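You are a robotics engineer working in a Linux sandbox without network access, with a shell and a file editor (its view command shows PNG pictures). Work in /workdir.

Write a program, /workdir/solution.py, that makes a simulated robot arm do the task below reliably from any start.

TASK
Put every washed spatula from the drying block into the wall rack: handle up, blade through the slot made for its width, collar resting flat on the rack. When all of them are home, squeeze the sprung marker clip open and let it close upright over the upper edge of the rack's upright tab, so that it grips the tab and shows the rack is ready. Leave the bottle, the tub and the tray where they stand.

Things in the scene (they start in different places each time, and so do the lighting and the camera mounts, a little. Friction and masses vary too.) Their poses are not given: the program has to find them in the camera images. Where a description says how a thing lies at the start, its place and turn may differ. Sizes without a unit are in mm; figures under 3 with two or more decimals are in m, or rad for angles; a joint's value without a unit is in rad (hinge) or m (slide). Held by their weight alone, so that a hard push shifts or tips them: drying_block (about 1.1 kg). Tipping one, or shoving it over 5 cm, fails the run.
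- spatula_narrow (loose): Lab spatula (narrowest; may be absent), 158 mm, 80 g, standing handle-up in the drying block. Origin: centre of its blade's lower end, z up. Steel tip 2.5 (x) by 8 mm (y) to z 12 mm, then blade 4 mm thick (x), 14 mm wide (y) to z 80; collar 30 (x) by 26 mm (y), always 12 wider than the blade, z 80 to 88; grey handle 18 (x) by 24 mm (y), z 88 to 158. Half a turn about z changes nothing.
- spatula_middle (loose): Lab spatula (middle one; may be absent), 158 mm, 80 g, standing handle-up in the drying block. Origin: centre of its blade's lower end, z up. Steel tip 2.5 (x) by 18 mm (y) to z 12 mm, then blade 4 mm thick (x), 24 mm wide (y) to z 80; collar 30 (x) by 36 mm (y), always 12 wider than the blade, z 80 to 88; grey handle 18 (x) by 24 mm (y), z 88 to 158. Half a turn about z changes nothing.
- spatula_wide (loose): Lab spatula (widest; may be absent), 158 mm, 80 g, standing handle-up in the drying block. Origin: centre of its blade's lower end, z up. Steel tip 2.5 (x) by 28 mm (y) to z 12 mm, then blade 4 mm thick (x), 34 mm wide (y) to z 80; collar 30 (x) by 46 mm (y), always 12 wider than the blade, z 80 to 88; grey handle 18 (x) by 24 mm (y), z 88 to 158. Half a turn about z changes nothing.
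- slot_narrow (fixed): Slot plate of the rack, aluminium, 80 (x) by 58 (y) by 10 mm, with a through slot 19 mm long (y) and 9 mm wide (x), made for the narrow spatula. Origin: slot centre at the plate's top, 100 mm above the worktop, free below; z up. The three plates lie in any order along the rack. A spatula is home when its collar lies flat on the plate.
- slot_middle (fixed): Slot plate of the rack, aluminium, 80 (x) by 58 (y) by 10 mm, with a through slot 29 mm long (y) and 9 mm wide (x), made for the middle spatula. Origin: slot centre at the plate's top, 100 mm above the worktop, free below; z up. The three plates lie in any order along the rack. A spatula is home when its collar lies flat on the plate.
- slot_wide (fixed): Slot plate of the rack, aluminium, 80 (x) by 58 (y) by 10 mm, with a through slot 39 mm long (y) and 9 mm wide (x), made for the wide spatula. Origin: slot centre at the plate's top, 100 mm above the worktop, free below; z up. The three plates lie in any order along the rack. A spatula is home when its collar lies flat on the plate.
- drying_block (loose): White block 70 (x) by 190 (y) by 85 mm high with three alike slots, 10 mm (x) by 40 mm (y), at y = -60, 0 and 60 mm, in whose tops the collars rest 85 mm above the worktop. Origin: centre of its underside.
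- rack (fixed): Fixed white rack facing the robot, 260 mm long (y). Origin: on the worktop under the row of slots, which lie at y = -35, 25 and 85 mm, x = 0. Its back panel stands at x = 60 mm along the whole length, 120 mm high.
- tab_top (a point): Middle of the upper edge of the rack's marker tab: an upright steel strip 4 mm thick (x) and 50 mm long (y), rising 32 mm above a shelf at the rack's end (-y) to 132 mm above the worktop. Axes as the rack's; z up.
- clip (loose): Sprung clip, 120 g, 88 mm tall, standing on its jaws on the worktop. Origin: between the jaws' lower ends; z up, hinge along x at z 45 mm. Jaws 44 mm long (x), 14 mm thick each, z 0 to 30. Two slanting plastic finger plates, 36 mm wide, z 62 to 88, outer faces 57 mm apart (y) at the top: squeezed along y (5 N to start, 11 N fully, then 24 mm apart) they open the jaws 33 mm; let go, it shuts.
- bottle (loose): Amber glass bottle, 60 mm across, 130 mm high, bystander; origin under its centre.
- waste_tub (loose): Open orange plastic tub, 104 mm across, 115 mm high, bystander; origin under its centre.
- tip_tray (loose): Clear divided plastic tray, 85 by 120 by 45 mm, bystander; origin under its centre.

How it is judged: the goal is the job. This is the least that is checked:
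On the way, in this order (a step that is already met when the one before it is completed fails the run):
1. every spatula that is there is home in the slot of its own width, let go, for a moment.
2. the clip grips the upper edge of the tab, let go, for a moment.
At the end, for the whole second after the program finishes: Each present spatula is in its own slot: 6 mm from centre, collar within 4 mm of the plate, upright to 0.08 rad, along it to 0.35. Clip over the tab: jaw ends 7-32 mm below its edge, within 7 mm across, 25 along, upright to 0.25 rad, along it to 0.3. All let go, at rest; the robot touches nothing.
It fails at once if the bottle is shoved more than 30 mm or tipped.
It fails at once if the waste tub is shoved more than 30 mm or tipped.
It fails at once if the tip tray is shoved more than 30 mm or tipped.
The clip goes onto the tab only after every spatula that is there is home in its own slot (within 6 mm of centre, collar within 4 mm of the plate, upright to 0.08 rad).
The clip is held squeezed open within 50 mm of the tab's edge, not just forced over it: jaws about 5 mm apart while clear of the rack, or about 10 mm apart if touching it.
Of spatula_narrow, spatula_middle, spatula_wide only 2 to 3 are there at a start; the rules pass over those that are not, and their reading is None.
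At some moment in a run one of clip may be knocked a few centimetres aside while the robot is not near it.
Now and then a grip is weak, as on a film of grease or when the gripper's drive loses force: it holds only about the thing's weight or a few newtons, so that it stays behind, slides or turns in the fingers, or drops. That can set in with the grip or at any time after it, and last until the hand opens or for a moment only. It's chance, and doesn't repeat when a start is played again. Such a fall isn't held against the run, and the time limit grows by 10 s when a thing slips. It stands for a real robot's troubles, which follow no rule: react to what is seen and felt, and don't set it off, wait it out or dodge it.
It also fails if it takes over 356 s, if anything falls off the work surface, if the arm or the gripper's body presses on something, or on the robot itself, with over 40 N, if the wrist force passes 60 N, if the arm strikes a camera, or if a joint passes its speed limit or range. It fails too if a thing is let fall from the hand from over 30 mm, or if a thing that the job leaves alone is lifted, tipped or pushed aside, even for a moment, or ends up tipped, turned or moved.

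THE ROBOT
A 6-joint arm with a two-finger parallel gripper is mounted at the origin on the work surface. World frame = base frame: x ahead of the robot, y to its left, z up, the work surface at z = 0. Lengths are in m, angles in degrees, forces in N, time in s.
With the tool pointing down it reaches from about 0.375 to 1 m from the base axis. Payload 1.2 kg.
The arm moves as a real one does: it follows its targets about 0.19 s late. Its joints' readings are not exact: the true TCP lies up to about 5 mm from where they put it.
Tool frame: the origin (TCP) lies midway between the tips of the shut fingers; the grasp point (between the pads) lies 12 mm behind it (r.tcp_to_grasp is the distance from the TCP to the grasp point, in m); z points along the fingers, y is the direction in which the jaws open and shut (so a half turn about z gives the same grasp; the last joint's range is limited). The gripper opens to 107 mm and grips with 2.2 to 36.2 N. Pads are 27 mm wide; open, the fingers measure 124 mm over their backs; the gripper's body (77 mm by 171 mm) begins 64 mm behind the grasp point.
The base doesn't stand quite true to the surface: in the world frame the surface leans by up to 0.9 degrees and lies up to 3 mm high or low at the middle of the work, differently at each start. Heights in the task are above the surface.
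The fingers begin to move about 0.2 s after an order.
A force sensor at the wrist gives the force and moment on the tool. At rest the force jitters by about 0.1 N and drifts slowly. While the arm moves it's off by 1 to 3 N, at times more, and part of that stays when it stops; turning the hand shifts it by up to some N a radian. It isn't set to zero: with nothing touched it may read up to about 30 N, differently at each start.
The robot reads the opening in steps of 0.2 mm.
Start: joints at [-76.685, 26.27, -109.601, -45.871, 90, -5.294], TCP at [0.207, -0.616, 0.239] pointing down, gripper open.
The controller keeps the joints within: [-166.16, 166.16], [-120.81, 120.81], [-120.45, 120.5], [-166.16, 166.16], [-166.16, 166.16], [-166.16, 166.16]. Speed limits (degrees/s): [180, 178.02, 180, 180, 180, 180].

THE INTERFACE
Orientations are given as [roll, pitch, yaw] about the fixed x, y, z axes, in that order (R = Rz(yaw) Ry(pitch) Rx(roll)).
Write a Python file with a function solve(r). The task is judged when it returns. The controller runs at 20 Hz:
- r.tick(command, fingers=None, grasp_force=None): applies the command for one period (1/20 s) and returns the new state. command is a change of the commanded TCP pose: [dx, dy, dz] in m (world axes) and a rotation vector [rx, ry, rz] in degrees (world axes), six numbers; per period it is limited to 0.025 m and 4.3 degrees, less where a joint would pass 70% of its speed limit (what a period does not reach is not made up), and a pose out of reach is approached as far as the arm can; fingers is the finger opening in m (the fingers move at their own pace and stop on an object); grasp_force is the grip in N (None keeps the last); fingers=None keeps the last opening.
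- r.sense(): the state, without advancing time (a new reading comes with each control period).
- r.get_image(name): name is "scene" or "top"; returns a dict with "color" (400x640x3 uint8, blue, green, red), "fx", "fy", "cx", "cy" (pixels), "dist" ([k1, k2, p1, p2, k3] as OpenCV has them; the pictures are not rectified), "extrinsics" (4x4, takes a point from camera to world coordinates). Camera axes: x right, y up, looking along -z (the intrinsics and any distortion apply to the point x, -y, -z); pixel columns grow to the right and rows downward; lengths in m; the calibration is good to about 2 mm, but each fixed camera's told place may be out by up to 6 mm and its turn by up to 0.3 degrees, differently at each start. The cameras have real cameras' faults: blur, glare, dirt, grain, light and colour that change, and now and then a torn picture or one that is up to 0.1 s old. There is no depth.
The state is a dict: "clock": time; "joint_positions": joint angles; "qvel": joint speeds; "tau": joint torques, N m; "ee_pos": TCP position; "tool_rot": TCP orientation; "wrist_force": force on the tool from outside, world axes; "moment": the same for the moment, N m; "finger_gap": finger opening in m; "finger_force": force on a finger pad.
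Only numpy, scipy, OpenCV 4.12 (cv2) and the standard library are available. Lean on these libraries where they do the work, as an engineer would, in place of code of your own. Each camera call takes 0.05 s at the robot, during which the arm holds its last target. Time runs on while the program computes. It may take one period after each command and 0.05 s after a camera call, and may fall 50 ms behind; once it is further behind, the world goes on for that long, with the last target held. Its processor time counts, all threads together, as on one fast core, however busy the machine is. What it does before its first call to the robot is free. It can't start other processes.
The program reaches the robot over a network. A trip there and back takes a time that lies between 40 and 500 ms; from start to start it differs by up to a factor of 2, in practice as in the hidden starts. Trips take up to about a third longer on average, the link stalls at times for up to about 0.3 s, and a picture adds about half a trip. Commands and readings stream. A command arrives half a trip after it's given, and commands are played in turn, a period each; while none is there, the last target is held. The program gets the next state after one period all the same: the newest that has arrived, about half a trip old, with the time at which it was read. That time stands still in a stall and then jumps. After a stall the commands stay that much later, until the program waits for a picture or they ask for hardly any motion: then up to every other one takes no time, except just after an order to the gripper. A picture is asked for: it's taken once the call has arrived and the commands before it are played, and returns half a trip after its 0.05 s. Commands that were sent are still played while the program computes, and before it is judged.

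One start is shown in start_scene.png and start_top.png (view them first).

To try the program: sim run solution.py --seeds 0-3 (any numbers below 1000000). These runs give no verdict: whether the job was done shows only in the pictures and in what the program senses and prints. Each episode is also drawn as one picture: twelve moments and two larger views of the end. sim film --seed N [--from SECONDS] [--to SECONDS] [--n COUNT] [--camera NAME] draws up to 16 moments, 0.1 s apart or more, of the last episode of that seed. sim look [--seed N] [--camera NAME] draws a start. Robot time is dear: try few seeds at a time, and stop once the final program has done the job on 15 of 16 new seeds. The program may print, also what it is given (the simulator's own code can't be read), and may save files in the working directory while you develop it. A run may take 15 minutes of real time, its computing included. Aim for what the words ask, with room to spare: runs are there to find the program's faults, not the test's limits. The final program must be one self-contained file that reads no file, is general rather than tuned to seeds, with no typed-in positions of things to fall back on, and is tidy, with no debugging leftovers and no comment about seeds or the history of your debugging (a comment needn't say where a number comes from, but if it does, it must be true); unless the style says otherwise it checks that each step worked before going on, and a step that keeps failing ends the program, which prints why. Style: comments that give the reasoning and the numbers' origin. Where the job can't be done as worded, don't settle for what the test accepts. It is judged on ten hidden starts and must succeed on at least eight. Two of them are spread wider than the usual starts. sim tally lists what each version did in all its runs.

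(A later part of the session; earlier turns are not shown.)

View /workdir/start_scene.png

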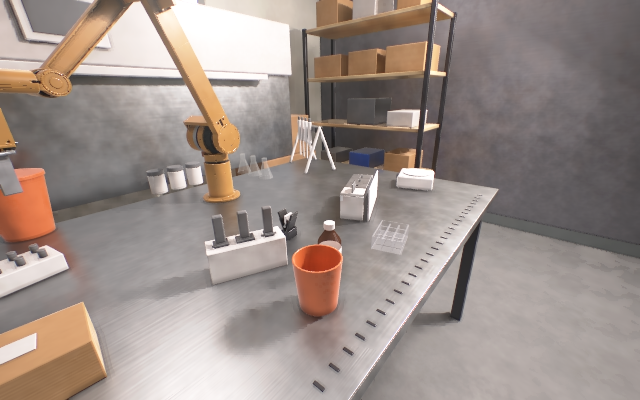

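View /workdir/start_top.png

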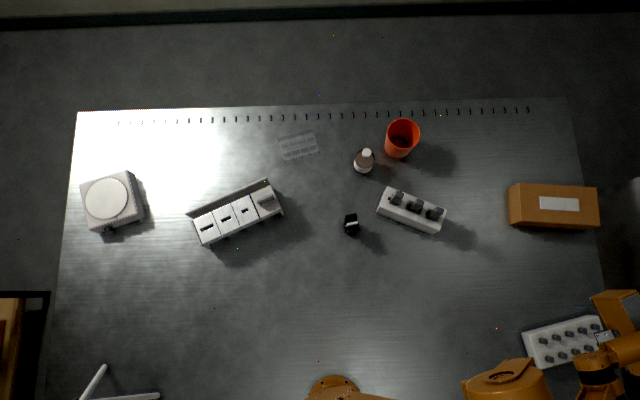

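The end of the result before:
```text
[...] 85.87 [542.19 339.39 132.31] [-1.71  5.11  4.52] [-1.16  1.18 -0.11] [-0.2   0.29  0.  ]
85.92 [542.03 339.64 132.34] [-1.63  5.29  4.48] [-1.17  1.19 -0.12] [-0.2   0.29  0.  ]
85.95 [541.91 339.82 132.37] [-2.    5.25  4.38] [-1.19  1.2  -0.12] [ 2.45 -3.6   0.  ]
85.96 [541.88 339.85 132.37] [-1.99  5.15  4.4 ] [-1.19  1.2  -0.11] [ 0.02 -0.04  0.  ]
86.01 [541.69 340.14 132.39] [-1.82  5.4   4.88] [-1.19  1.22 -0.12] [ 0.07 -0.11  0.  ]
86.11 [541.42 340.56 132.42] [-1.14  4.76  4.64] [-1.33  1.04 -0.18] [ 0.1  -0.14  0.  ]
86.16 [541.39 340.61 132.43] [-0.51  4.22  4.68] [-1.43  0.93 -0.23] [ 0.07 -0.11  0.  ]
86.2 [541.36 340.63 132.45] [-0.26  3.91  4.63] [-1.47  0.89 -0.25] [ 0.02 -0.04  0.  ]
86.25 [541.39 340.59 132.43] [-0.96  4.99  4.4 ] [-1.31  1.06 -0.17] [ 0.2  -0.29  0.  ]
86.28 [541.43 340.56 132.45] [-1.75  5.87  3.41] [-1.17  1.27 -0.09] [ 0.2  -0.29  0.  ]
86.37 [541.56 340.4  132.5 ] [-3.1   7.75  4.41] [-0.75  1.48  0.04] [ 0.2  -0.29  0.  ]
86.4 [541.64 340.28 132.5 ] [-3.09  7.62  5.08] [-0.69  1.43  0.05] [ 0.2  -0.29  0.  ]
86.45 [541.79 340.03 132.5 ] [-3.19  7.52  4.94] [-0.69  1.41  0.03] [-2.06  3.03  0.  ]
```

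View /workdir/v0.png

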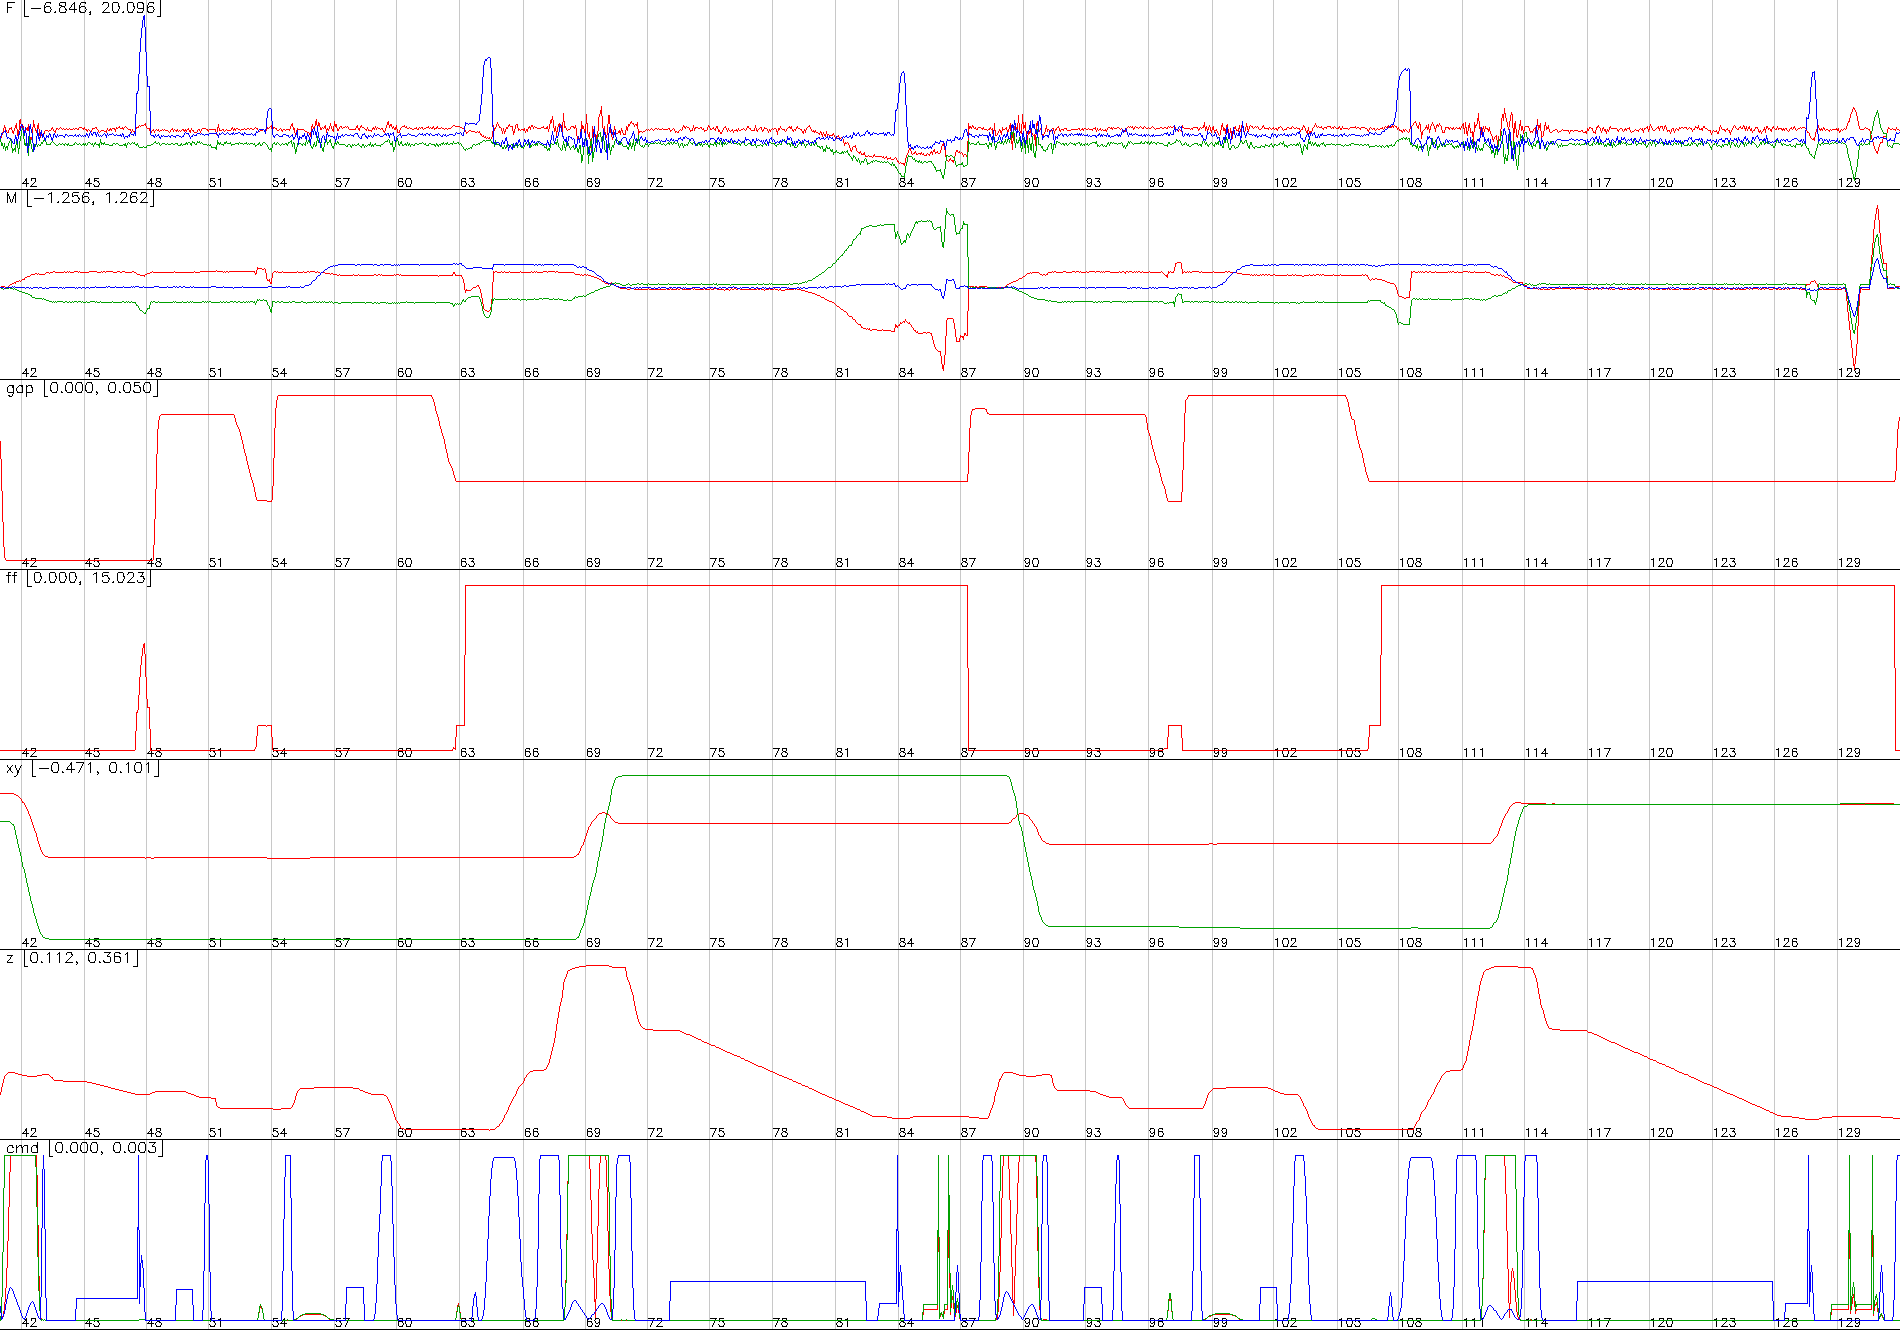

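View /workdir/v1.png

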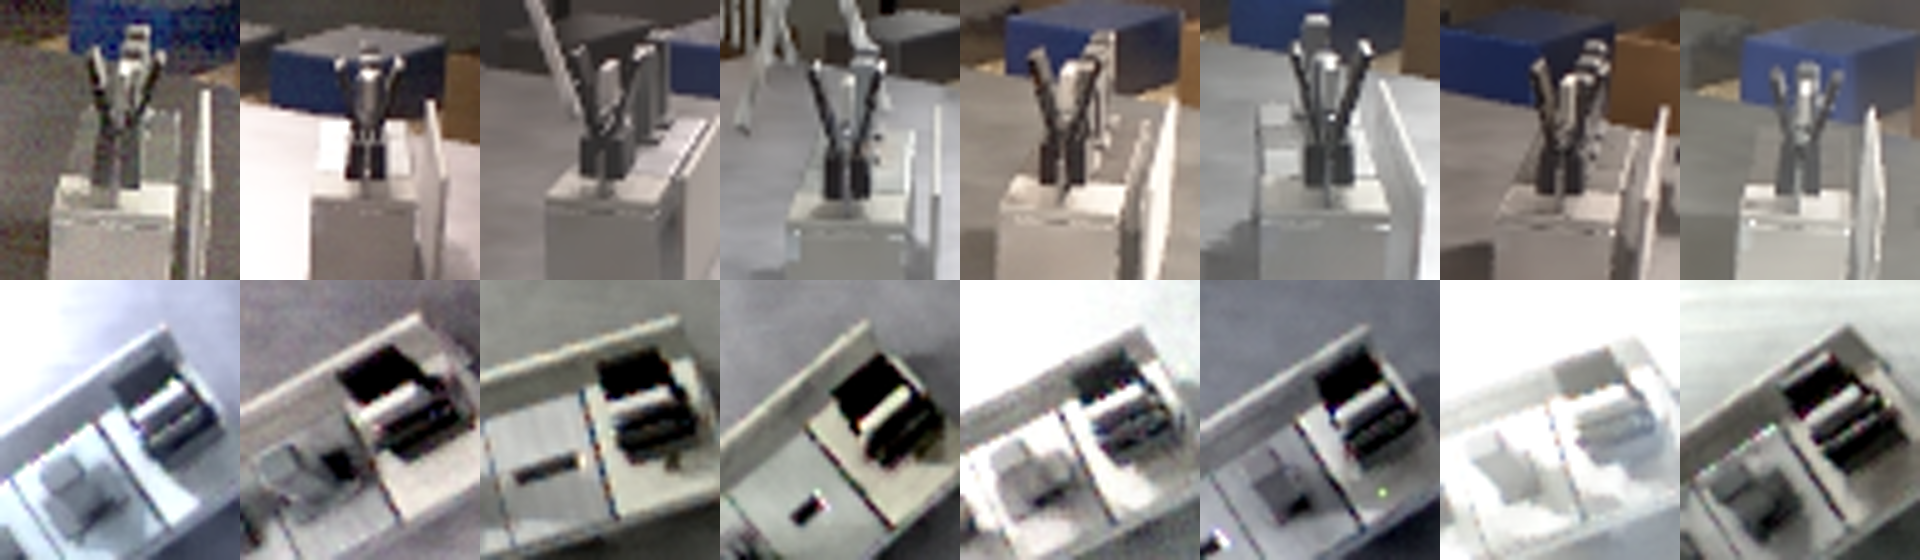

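```bash
cd /workdir; cat > exp_drop.py <<'E'

def _run(self):
    arm=self.arm
    arm.fold_wrist(); self.survey(); self.measure_rack()
    rng=np.random.default_rng(int(self.rack_seen[0]*1e5))
    def drop(hang):
        pos=self.rack.at(0,0,.26); rot=hand(self.rack.yaw,LEAN)
        for p in corridor(arm.pos,arm.rot,CLEAR_Z+hang,self.outward): arm.move(p)
        q0=inverse(arm.pos,arm.rot); q1=inverse(corridor(pos,rot,CLEAR_Z+hang,self.rack.axis(0))[1],rot); arm.held=None
        E=ease(1.6); k=int(len(E)*rng.uniform(.05,.5))
        for i,u in enumerate(E): arm.step(*forward(q0+u*(q1-q0)),**({'fingers':.07 if hang<.1 else .03} if i==k else {}))
        self.outward=None; self.park(); arm.look('top',5); arm.look('scene',3)
    clip=find_clip(self.top,None)[0]; clip[2]=nearest_half_turn(clip[2],0)
    self.take_clip(self.on_worktop(clip,.07)); drop(.04)
    for i,k in enumerate(self.belief()[0]):
        if k: self.take_from_block(i); drop(.158)
Job.run=_run
E
cat > goexp.sh <<'E'
#!/bin/bash
cd /workdir; cat part_head.py part_vision.py part_arm.py part_job.py $1 devtail.py > exprun.py
sim run exprun.py --seeds $2 > out.txt 2>&1
python3 - <<'P'
import re,os
t=open('out.txt').read()
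for blk in re.split(r'(?m)^(?=seed \d+: )',t):
    m=re.match(r'seed (\d+):',blk); n=re.search(r'LOG (\S+)',blk)
    if m and n and os.path.exists(n[1]): os.replace(n[1],'data/exp%s.pkl'%m[1])
P
grep -v "LOG data" out.txt
E
./goexp.sh exp_drop.py 13-16; python3 - <<'E'
from dev import *
R=[]
for i in range(13,17):
    L,I=pickle.load(open('data/exp%d.pkl'%i,'rb'))
    T=[x[2] for x in I if x[1]=='top'][-5:]; S=[x[2] for x in I if x[1]=='scene'][-3:]
    t=np.mean([x['color'] for x in T],0); s=np.mean([x['color'] for x in S],0)
    R.append(np.hstack([cv2.resize(t[110:310,150:490],None,fx=2.4,fy=2.4,interpolation=2),cv2.resize(s[130:330,130:470],None,fx=2.4,fy=2.4,interpolation=2)]))
cv2.imwrite('v0.png',np.vstack(R).clip(0,255).astype(np.uint8))
E
```

View /workdir/v0.png

```text
seed 13: ran (180.36 s, 1.24 s of it while the program computed)
  peaks (forces smoothed over 0.04 s; joint_speed as a share of its limit): {'wrist_N': 23.25, 'joint_speed': 0.4}
  printed:
     14.0 s  the block holds ('narrow', 'middle', 'wide'), the plates are ('wide', 'narrow', 'middle')
    DBG 0.25 [0.5787 0.2107 0.5785] [ 0.4183 -0.1252 -0.1044] [ 0.9  1.3 -0.2] 60.652916 53.25829 [78.6222015]
     45.9 s  the rack is [-7.4 -3.2  0.7] mm from where it was seen
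    DBG clip pinch 1.0
    DBG clip gap 0.023711999999999997 24.96919959783554
    DBG pinch -0.8 3.8
    DBG pinch 3.0 -0.7
    DBG pinch -2.5 0.8
seed 14: ran (168.01 s, 1.36 s of it while the program computed)
  peaks (forces smoothed over 0.04 s; joint_speed as a share of its limit): {'wrist_N': 18.82, 'joint_speed': 0.41}
  printed:
     12.4 s  the block holds ('wide', 'narrow', 'middle'), the plates are ('narrow', 'middle', 'wide')
    DBG 0.17 [0.4834 0.3495 0.6225] [ 0.5084 -0.2407  0.1175] [-0.1  1.3  1.8] 59.81623 49.702225 [75.92185681]
     40.2 s  the rack is [-1.1 -6.5 -2.8] mm from where it was seen
    DBG clip pinch 0.0
    DBG clip gap 0.023711999999999997 24.999470114707947
    DBG pinch 0.1 4.5
    DBG pinch -0.0 -1.1
    DBG pinch -0.0 0.1
seed 15: ran (179.33 s, 1.32 s of it while the program computed)
  peaks (forces smoothed over 0.04 s; joint_speed as a share of its limit): {'wrist_N': 19.81, 'joint_speed': 0.41}
  printed:
     14.7 s  the block holds ('middle', 'narrow', 'wide'), the plates are ('middle', 'narrow', 'wide')
    DBG 0.27 [0.474  0.281  0.6223] [ 0.6258 -0.2391 -0.8133] [-1.7  0.1  0.3] 60.420044 44.365814 [61.42665272]
     43.3 s  the rack is [-3.6 -4.1  0.1] mm from where it was seen
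    DBG clip pinch 0.0
    DBG clip gap 0.023958999999999998 24.636492133140564
    DBG pinch -0.8 2.3
    DBG pinch 1.2 0.8
    DBG pinch 0.3 -0.8
seed 16: ran (173.52 s, 1.41 s of it while the program computed)
  peaks (forces smoothed over 0.04 s; joint_speed as a share of its limit): {'wrist_N': 17.42, 'joint_speed': 0.41}
  printed:
     13.6 s  the block holds ('narrow', 'wide', 'middle'), the plates are ('narrow', 'middle', 'wide')
    DBG 0.22 [0.4726 0.3099 0.6375] [ 0.4233 -0.2753 -0.5016] [-0.8  1.1  1.7] 58.341995 45.229427 [67.2718046]
     41.4 s  the rack is [-1.   4.3  1. ] mm from where it was seen
    DBG clip pinch 0.5
    DBG clip gap 0.023711999999999997 24.86208558519138
    DBG pinch 1.4 4.1
    DBG pinch -0.9 -0.0
    DBG pinch -0.1 -0.8
seed 13 drawn, picture: /workdir/pics/film_43_13.png
seed 14 drawn, picture: /workdir/pics/film_43_14.png
seed 15 drawn, picture: /workdir/pics/film_43_15.png
seed 16 drawn, picture: /workdir/pics/film_43_16.png
4 run
```

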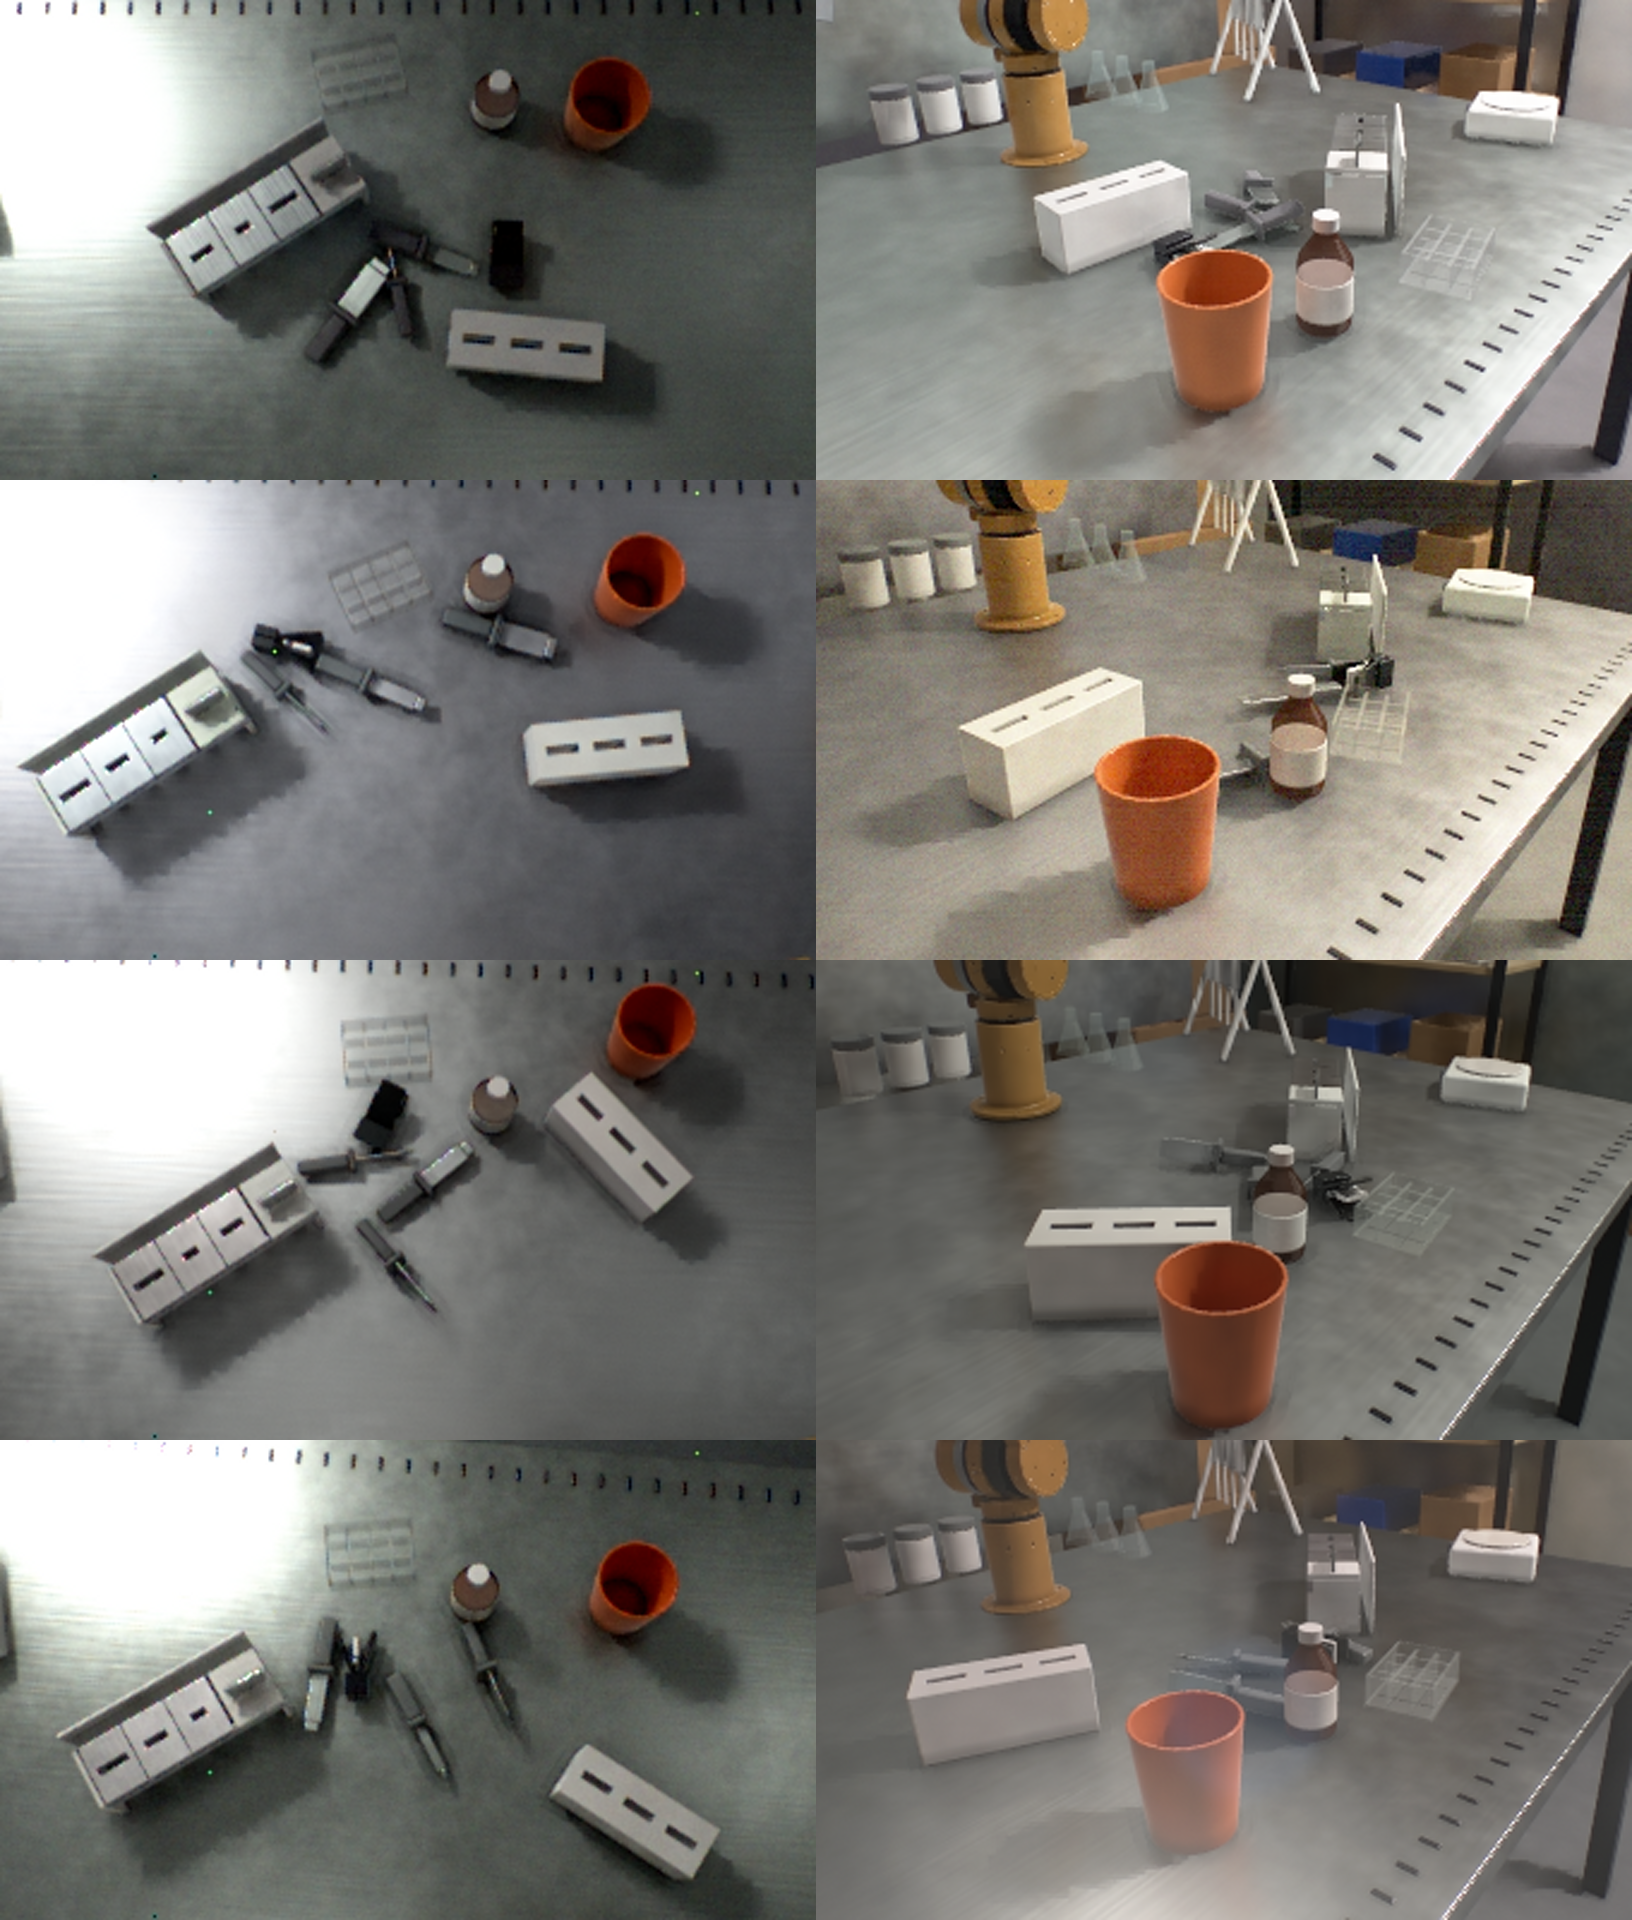

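```bash
cd /workdir; python3 - <<'E'
s=open('part_vision.py').read()
s=s.replace('''def search(view, height, patches, yaws, blur, allowed=None):''','''def search(plan, patches, yaws, blur, allowed=None, noise=0.02):''')
s=s.replace('''    """Best match of a flat pattern lying at a height: returns (x, y, yaw) and its score.

    patches are (x, y, size x, size y, brightness) in mm, painted in turn. Taking the
    logarithm and dividing by the local contrast makes the match blind to the lighting.
    """
    detail = band_pass(view.plan(np.log(view.grey + 10), height), 0.8, blur)
    detail /= np.sqrt(cv2.GaussianBlur(detail ** 2, (0, 0), 10)) + 0.02''','''    """Best match of a flat pattern in a plan: returns (x, y, yaw) and its score.

    patches are (x, y, size x, size y, brightness) in mm, painted in turn. Dividing by the
    local contrast (where it is above noise) makes the match blind to glare and shade.
    """
    detail = band_pass(plan, 0.8, blur)
    detail /= np.sqrt(cv2.GaussianBlur(detail ** 2, (0, 0), 10)) + noise''')
s=s.replace('''    def plan(self, image, height):
        """The image as a map of the level plane at this height, on the grid PLAN."""
''','''    def plan(self, height, image=None):
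        """The level plane at this height on the grid PLAN; by default its log brightness."""
        image = np.log(self.grey + 10) if image is None else image
''')
s=s.replace('''        self.grey = self.colour.mean(axis=2)
''','''        self.grey = self.colour.mean(axis=2)
        # The tub and the arm are orange, and all that is looked for is grey.
        blue, _, red = cv2.split(self.colour)
        self.orange = cv2.dilate((cv2.blur(red - 1.5 * blue, (3, 3)) > 10).astype(np.uint8), np.ones((5, 5)))
''')
a=s.index("        # The orange tub and the arm may"); b=s.index("        self.detail =")
s=s[:a]+"        self.seen = 1.0 - view.orange[window].ravel()\n"+s[b:]
s=s.replace("search(top, PLATE_Z, ","search(top.plan(PLATE_Z), ").replace("search(top, BLOCK_Z, ","search(top.plan(BLOCK_Z), ")
a=s.index("def clip_model"); b=s.index("def pose_steps")
s=s[:a]+'''def spatula_parts(kind):
    width = BLADES[kind]
    return [box("steel", 0, 0, 6, 2.5, width - 6, 12), box("steel", 0, 0, 46, 4, width, 68),
            box("collar", 0, 0, 84, 30, width + 12, 8), box("handle", 0, 0, 123, 18, 24, 70)]


# The levers and the white stop between them were read off the pictures.
CLIP_PARTS = [box("black", 0, 0, 15, 44, 28, 30), box("stop", 0, 0, 64, 36, 8, 32),
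              *(box("black", 0, side * 17.5, 59, 36, 4, 60, roll=-side * 0.33) for side in (-1, 1))]


class Rest:
    """One way in which a loose thing can rest on the worktop.

    Lying, its upper end points along the x of its pose, sloping down by dip; sideways, its
    own x lies level instead of its y. The pose's origin is under the point anchor up its axis.
    """

    def __init__(self, parts, anchor, dip=None, sideways=False):
        self.anchor, self.dip, self.sideways = anchor, dip, sideways
        self.rot = Rotation.identity() if dip is None else turn("y", np.pi / 2 + dip) * turn("z", sideways * np.pi / 2)
        parts = [(material, self.rot.apply(corners - UP * anchor)) for material, corners in parts]
        self.height = -min(corners[:, 2].min() for _, corners in parts)
        self.parts = moved(parts, UP * self.height)

    def model(self, pose, eye):
        """Its parts at a pose, the farthest from the eye first."""
        return sorted(placed(pose, self.parts), key=lambda part: -np.linalg.norm(part[1].mean(axis=0) - eye))


def spatula_rests(kind):
    """Flat or on edge, on its collar's rim and its handle's end, 70 mm apart."""
    return [Rest(spatula_parts(kind), LYING_GRIP, (15 - 9) / 70),
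            Rest(spatula_parts(kind), LYING_GRIP, (BLADES[kind] / 2 + 6 - 12) / 70, sideways=True)]


# Standing; on the jaws' ends and the plates' edges; on one jaw's heel and one plate's top.
CLIP_RESTS = [Rest(CLIP_PARTS, 0.045), Rest(CLIP_PARTS, 0.045, (22 - 18) / 58),
              Rest(CLIP_PARTS, 0.045, (14 - 28.5) / 88, sideways=True)]


'''+s[b:]
s=s[:s.index("def find_clip")]+'''def best_rest(top, rests, starts, size):
    """The rest and pose that explain the picture best, and the share of it left unexplained."""
    matcher = Matcher(top, [part for start in starts for part in rests[-1].model(start, top.eye)])
    fits = []
    for rest in rests:
        ranked = sorted(starts, key=lambda pose: matcher.cost(rest.model(pose, top.eye)))
        for start in ranked[:3]:
            pose, cost = matcher.fit(lambda p: rest.model(p, top.eye), start, pose_steps(size), rounds=12)
            fits.append((cost, rest, pose))
    print('DBG rests', np.round([f[0] for f in fits]), round(matcher.cost([])))
    cost, rest, pose = min(fits, key=lambda fit: fit[0])
    return rest, pose, cost / matcher.cost([])


def find_clip(top, allowed):
    """How and where the clip rests on the worktop, or None."""
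    # Black with a white bar, or all black if it lies on a plate.
    allowed = allowed & (top.plan(0.05, cv2.dilate(top.orange, np.ones((9, 9)))) == 0)
    pose, score = search(top.plan(0.07), [(0, 0, 42, 54, -1), (0, 0, 36, 9, 0.5)], np.arange(-90, 90, 10), 8, allowed)
    dark, dark_score = search(top.plan(0.03), [(0, 0, 84, 42, -1)], np.arange(-90, 90, 10), 8, allowed, noise=0.1)
    print('DBG clip', pose.round(3), score, dark.round(3), dark_score)
    starts = [pose] + [dark + [0, 0, turned] for turned in np.radians(np.arange(0, 360, 15))]
    return best_rest(top, CLIP_RESTS, starts, 80)


def find_dropped(top, before, kind, allowed):
    """How and where a spatula lies that was not there in the picture before, or None."""
    change = top.plan(0.015) - before.plan(0.015)
    pose, score = search(change, [(0, 0, 76, 22, -1)], np.arange(-90, 90, 6), 8, allowed, noise=0.1)
    print('DBG dropped', pose.round(3), score)
    # The dark bar is the handle, but its blade may point either way and may look dark too.
    starts = [np.append(place(pose, [along, 0, 0])[:2], pose[2] + turned)
              for along in np.arange(-60, 61, 6) * MM for turned in (0, np.pi)]
    return best_rest(top, spatula_rests(kind), starts, 160)


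'''
s=s.replace('''        basis = np.array([self.high_pass(layer).ravel() for layer in self.render(parts)], float) * self.seen
        target = self.detail * self.seen
''','''        target = self.detail * self.seen
        basis = np.reshape([self.high_pass(layer) for layer in self.render(parts)], (-1, target.size)) * self.seen
''')
open('part_vision.py','w').write(s)
h=open('part_head.py').read().replace("PIVOT = np.array([-0.004, 0, 0.011])\n","LYING_GRIP = 0.125\n"); open('part_head.py','w').write(h)
E
cat > tl.py <<'E'
import pickle,time
exec(open('part_head.py').read()+open('part_vision.py').read()+open('part_arm.py').read())
cv2.setNumThreads(1); np.set_printoptions(suppress=True,linewidth=200)
def draw(v,rest,pose):
    u,w=v.project(np.array([*pose[:2],.02])).round().astype(int); im=cv2.resize(v.colour[w-40:w+40,u-40:u+40],None,fx=4,fy=4,interpolation=2); im=(255*(im.clip(0)/im.max())**.7).astype(np.uint8)
    for m,c in rest.model(pose,v.eye):
        p=(v.project(c)-[u-40,w-40]+.5)*4-.5; cv2.polylines(im,[cv2.convexHull(p.astype(np.int32))],True,(0,255,0))
    return im
if __name__=='__main__':
  R=[]
  for i in range(13,17):
    L,I=pickle.load(open('data/exp%d.pkl'%i,'rb')); T=[x[2] for x in I if x[1]=='top']; S=[x[2] for x in I if x[1]=='scene']
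    V=[View(T[:10])]+[View(T[k:k+5]) for k in range(10,len(T),5)]
    rk,_,_=find_rack(V[0]); bk,sh,c,_=find_block(V[0],View(S[:5]),rk); al=outside(rk,50,135)&outside(bk,45,105); row=[]
    t=time.process_time(); r,p,q=find_clip(V[1],al); print(i,'clip',r.dip,r.sideways,q,time.process_time()-t); row.append(draw(V[1],r,p))
    for k,kind in enumerate(min(c,key=c.get)):
        t=time.process_time(); r,p,q=find_dropped(V[k+2],V[k+1],kind,al); print(i,kind,r.sideways,q,time.process_time()-t); row.append(draw(V[k+2],r,p))
    R.append(np.hstack(row))
  cv2.imwrite('v0.png',np.vstack(R))
  for i in range(22):
    v=View(pickle.load(open('data/s%d.pkl'%i,'rb'))['top']); rk,_,_=find_rack(v); r,p,q=find_clip(v,outside(rk,50,135)); print(i,r.dip,p.round(4),q)
  for name,lean,spin,dy in(('std',20,0,0),('std30',20,0,.5),('up',0,ACROSS,0),('side',20,0,np.pi/2)):
    for z in (.055,.105,.135,.2,.26,.353):
        ok=[r for r in np.arange(.2,1,.005) if inverse(np.array([r,0,z]),hand(dy,np.radians(lean),spin)) is not None]; print(name,z,round(ok[0],3),round(ok[-1],3))
E
OPENBLAS_NUM_THREADS=1 python3 tl.py
```

View /workdir/v0.png

```text
DBG clip [ 0.55  -0.104 -1.571] 22.911104 [ 0.542 -0.108  0.   ] 31.175861
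DBG rests [335. 336. 336. 420. 421. 421. 308. 326. 309.] 445
13 clip -0.16477272727272727 True 0.6928509610353953 0.46083112000000015
DBG dropped [ 0.458  0.024 -0.105] 23.852531
DBG rests [583. 595. 595. 602. 615. 601.] 738
13 narrow False 0.789864625709785 0.43106800899999964
DBG dropped [0.446 0.01  0.105] 17.96228
DBG rests [686. 693. 686. 687. 690. 691.] 766
13 middle False 0.8951539102606889 0.33580451999999994
DBG dropped [ 0.464  0.074 -0.733] 23.461143
DBG rests [1609. 1622. 1630. 1568. 1619. 1618.] 1672
13 wide True 0.9377346269558402 0.5349539999999999
DBG clip [ 0.646  0.154 -1.047] 21.257431 [ 0.63   0.17  -1.396] 21.597229
DBG rests [382. 460. 460. 451. 451. 352. 431. 434. 435.] 468
14 clip 0.06896551724137931 False 0.7515624016819431 0.40121144
DBG dropped [ 0.638 -0.136  1.257] 19.22889
DBG rests [1001. 1000. 1005.  923.  923.  884.] 1033
14 wide True 0.8557639621491528 0.4672425700000007
DBG dropped [0.586 0.19  1.047] 18.729298
DBG rests [1487. 1490. 1488. 1494. 1489. 1496.] 1509
14 narrow False 0.9854685148489268 0.3734209589999997
DBG dropped [0.566 0.042 1.152] 16.769848
DBG rests [1318. 1322. 1321. 1286. 1290. 1291.] 1367
14 middle True 0.9410135601286155 0.4252168100000002
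DBG clip [0.66  0.06  1.047] 23.913788 [ 0.658  0.07  -0.524] 32.042007
DBG rests [425. 427. 427. 434. 428. 453. 329. 354. 329.] 467
15 clip -0.16477272727272727 True 0.704290612545411 0.47393500999999993
DBG dropped [ 0.592 -0.024 -0.628] 22.032568
DBG rests [1461. 1461. 1461. 1505. 1507. 1504.] 1621
15 middle False 0.9011040186205872 0.46960146999999886
DBG dropped [ 0.586  0.14  -1.361] 24.154568
DBG rests [981. 980. 992. 982. 981. 984.] 1025
15 narrow False 0.9564558324023068 0.4428534200000005
DBG dropped [ 0.59  -0.038 -0.733] 17.597347
DBG rests [1683. 1688. 1688. 1675. 1675. 1680.] 1773
15 wide True 0.9443721096060842 0.5110374390000008
DBG clip [0.598 0.106 0.349] 21.253971 [0.562 0.084 0.349] 19.718994
DBG rests [366. 411. 411. 320. 428. 421. 425. 420. 414.] 454
16 clip 0.06896551724137931 False 0.7049476232185498 0.5476002700000002
DBG dropped [ 0.512 -0.04   0.942] 16.436457
DBG rests [1348. 1347. 1347. 1312. 1309. 1326.] 1432
16 narrow True 0.9138673676990868 0.5262817999999996
DBG dropped [0.52  0.01  1.152] 15.100974
DBG rests [1423. 1425. 1424. 1406. 1412. 1407.] 1435
16 wide True 0.9798195924870352 0.4401077200000003
DBG dropped [ 0.53   0.128 -0.105] 20.709415
DBG rests [814. 816. 815. 767. 748. 748.] 884
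16 middle True 0.8469958169533419 0.41719825900000096
DBG clip [ 0.508 -0.1   -0.175] 31.70146 [0.614 0.566 0.349] 20.804317
DBG rests [2554. 2803. 2803. 2641. 2801. 2808. 2783. 2786. 2801.] 2825
0 None [ 0.5117 -0.0992 -0.1379] 0.903818718194527
DBG clip [ 0.436 -0.072  0.873] 32.34645 [ 0.566 -0.314  1.047] 20.471134
DBG rests [1383. 1639. 1639. 1637. 1645. 1638. 1636. 1644. 1638.] 1691
1 None [ 0.4356 -0.0714  0.8232] 0.8176005619286874
DBG clip [ 0.41  -0.16   0.349] 33.848537 [0.672 0.586 0.175] 22.20892
DBG rests [4288. 4493. 4493. 4468. 4435. 4477. 4430. 4451. 4451.] 4509
2 None [ 0.4109 -0.1574  0.3718] 0.9510774155714028
DBG clip [ 0.568  0.004 -0.524] 31.157518 [ 0.538 -0.298 -1.571] 22.034613
DBG rests [1297. 1471. 1471. 1487. 1488. 1479. 1447. 1456. 1467.] 1536
3 None [ 0.5699  0.0026 -0.5543] 0.8441471392246896
DBG clip [ 0.418  0.012 -1.396] 34.987022 [ 0.514 -0.132  1.396] 20.688892
DBG rests [ 833. 1020. 1020. 1017. 1056. 1061.  970.  992.  971.] 1081
4 None [ 0.4178  0.0128 -1.3495] 0.770578550348578
DBG clip [ 0.5   -0.098 -1.047] 28.941408 [ 0.592 -0.236  0.873] 20.458183
DBG rests [ 977. 1163. 1163. 1034. 1159. 1166. 1138. 1149. 1125.] 1186
5 None [ 0.5012 -0.1013 -0.9741] 0.8237541086855359
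DBG clip [0.522 0.028 0.175] 31.372776 [ 0.55  -0.138 -0.524] 18.789383
DBG rests [654. 849. 849. 726. 847. 847. 835. 851. 830.] 885
6 None [0.525  0.0283 0.2652] 0.7395082182685024
DBG clip [ 0.564 -0.116 -0.175] 29.182236 [0.602 0.564 0.349] 24.26788
DBG rests [2966. 3150. 3150. 3016. 3140. 3138. 3108. 3106. 3112.] 3162
7 None [ 0.5694 -0.1166 -0.1921] 0.9380792707420901
DBG clip [ 0.474 -0.01  -1.047] 34.53456 [ 0.39   0.22  -1.047] 21.005386
DBG rests [1344. 1504. 1504. 1509. 1509. 1385. 1504. 1513. 1514.] 1534
8 None [ 0.4744 -0.0121 -1.0293] 0.8761205728596374
DBG clip [ 0.632 -0.132 -0.349] 17.209738 [ 0.616 -0.25   1.396] 18.917732
DBG rests [816. 816. 816. 806. 807. 822. 772. 793. 785.] 846
9 -0.16477272727272727 [ 0.6171 -0.2544  4.5155] 0.9118921957310155
DBG clip [0.53  0.02  1.222] 32.869606 [0.674 0.584 0.349] 23.492462
DBG rests [3211. 3444. 3444. 3422. 3421. 3306. 3406. 3403. 3419.] 3455
10 None [0.5305 0.0233 1.145 ] 0.9295225111607767
DBG clip [ 0.502 -0.09  -0.873] 30.512665 [ 0.526 -0.304  0.698] 14.968118
DBG rests [765. 996. 996. 875. 954. 975. 948. 964. 977.] 1015
11 None [ 0.5042 -0.0923 -0.8378] 0.7533693866245702
DBG clip [ 0.498  0.022 -1.396] 32.18206 [ 0.6   -0.202  0.698] 20.585066
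DBG rests [1224. 1393. 1393. 1393. 1399. 1399. 1391. 1402. 1401.] 1463
12 None [ 0.4968  0.0205 -1.3988] 0.8367236081765386
DBG clip [ 0.588 -0.146 -0.873] 30.260273 [ 0.424 -0.11   1.396] 18.572578
DBG rests [ 865. 1009. 1009.  945. 1036. 1039. 1005.  998. 1026.] 1069
13 None [ 0.5912 -0.1496 -0.8551] 0.809523876581997
DBG clip [ 0.564 -0.092  1.222] 32.665607 [ 0.518 -0.278 -1.396] 19.68009
DBG rests [1017. 1174. 1174. 1193. 1185. 1180. 1180. 1185. 1180.] 1218
14 None [ 0.5635 -0.0914  1.1394] 0.8353263529549817
DBG clip [ 0.51  -0.164  1.047] 34.305428 [ 0.668 -0.232  0.873] 20.409832
DBG rests [ 963. 1088. 1088. 1144. 1142. 1144. 1129. 1136. 1133.] 1169
15 None [ 0.5081 -0.1646  0.9663] 0.8235667588567457
DBG clip [ 0.452  0.068 -1.222] 31.619734 [ 0.44  -0.272  1.047] 21.953571
DBG rests [1164. 1347. 1347. 1366. 1360. 1387. 1275. 1297. 1276.] 1416
16 None [ 0.4517  0.0686 -1.2079] 0.8221277286279943
DBG clip [ 0.576 -0.034 -1.047] 30.113482 [0.606 0.574 0.349] 22.675064
DBG rests [2279. 2385. 2385. 2393. 2391. 2385. 2380. 2380. 2394.] 2403
17 None [ 0.5743 -0.0353 -1.0264] 0.9484104038614142
DBG clip [ 0.496 -0.022 -0.698] 28.279274 [ 0.508 -0.29   1.047] 19.037514
DBG rests [1055. 1230. 1230. 1213. 1102. 1222. 1178. 1200. 1222.] 1255
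18 None [ 0.4986 -0.0238 -0.6194] 0.8403337958934145
DBG clip [ 0.498 -0.126 -0.873] 32.494038 [ 0.622 -0.186  1.396] 20.464512
DBG rests [820. 989. 989. 869. 977. 990. 916. 932. 917.] 1013
19 None [ 0.4996 -0.1284 -0.8676] 0.8098381160219613
DBG clip [ 0.592  0.006 -0.175] 30.193138 [0.664 0.578 0.349] 23.630856
DBG rests [1355. 1590. 1590. 1445. 1573. 1572. 1524. 1553. 1573.] 1619
20 None [ 0.5965  0.0066 -0.1624] 0.8369364249821757
DBG clip [ 0.59   0.036 -1.047] 33.164703 [ 0.49   0.312 -1.222] 22.33434
DBG rests [1918. 2042. 2042. 2023. 2060. 2056. 2044. 2041. 2048.] 2078
21 None [ 0.591   0.0333 -1.0646] 0.923074276637496
std 0.055 0.415 0.82
std 0.105 0.405 0.815
std 0.135 0.4 0.81
std 0.2 0.375 0.795
std 0.26 0.345 0.77
std 0.353 0.27 0.71
std30 0.055 0.4 0.805
std30 0.105 0.39 0.805
std30 0.135 0.385 0.8
std30 0.2 0.365 0.78
std30 0.26 0.335 0.75
std30 0.353 0.275 0.685
up 0.055 0.33 0.715
up 0.105 0.33 0.7
up 0.135 0.325 0.685
up 0.2 0.305 0.655
up 0.26 0.28 0.615
up 0.353 0.225 0.515
side 0.055 0.325 0.7
side 0.105 0.325 0.685
side 0.135 0.32 0.675
side 0.2 0.31 0.64
side 0.26 0.29 0.595
side 0.353 0.245 0.49
```

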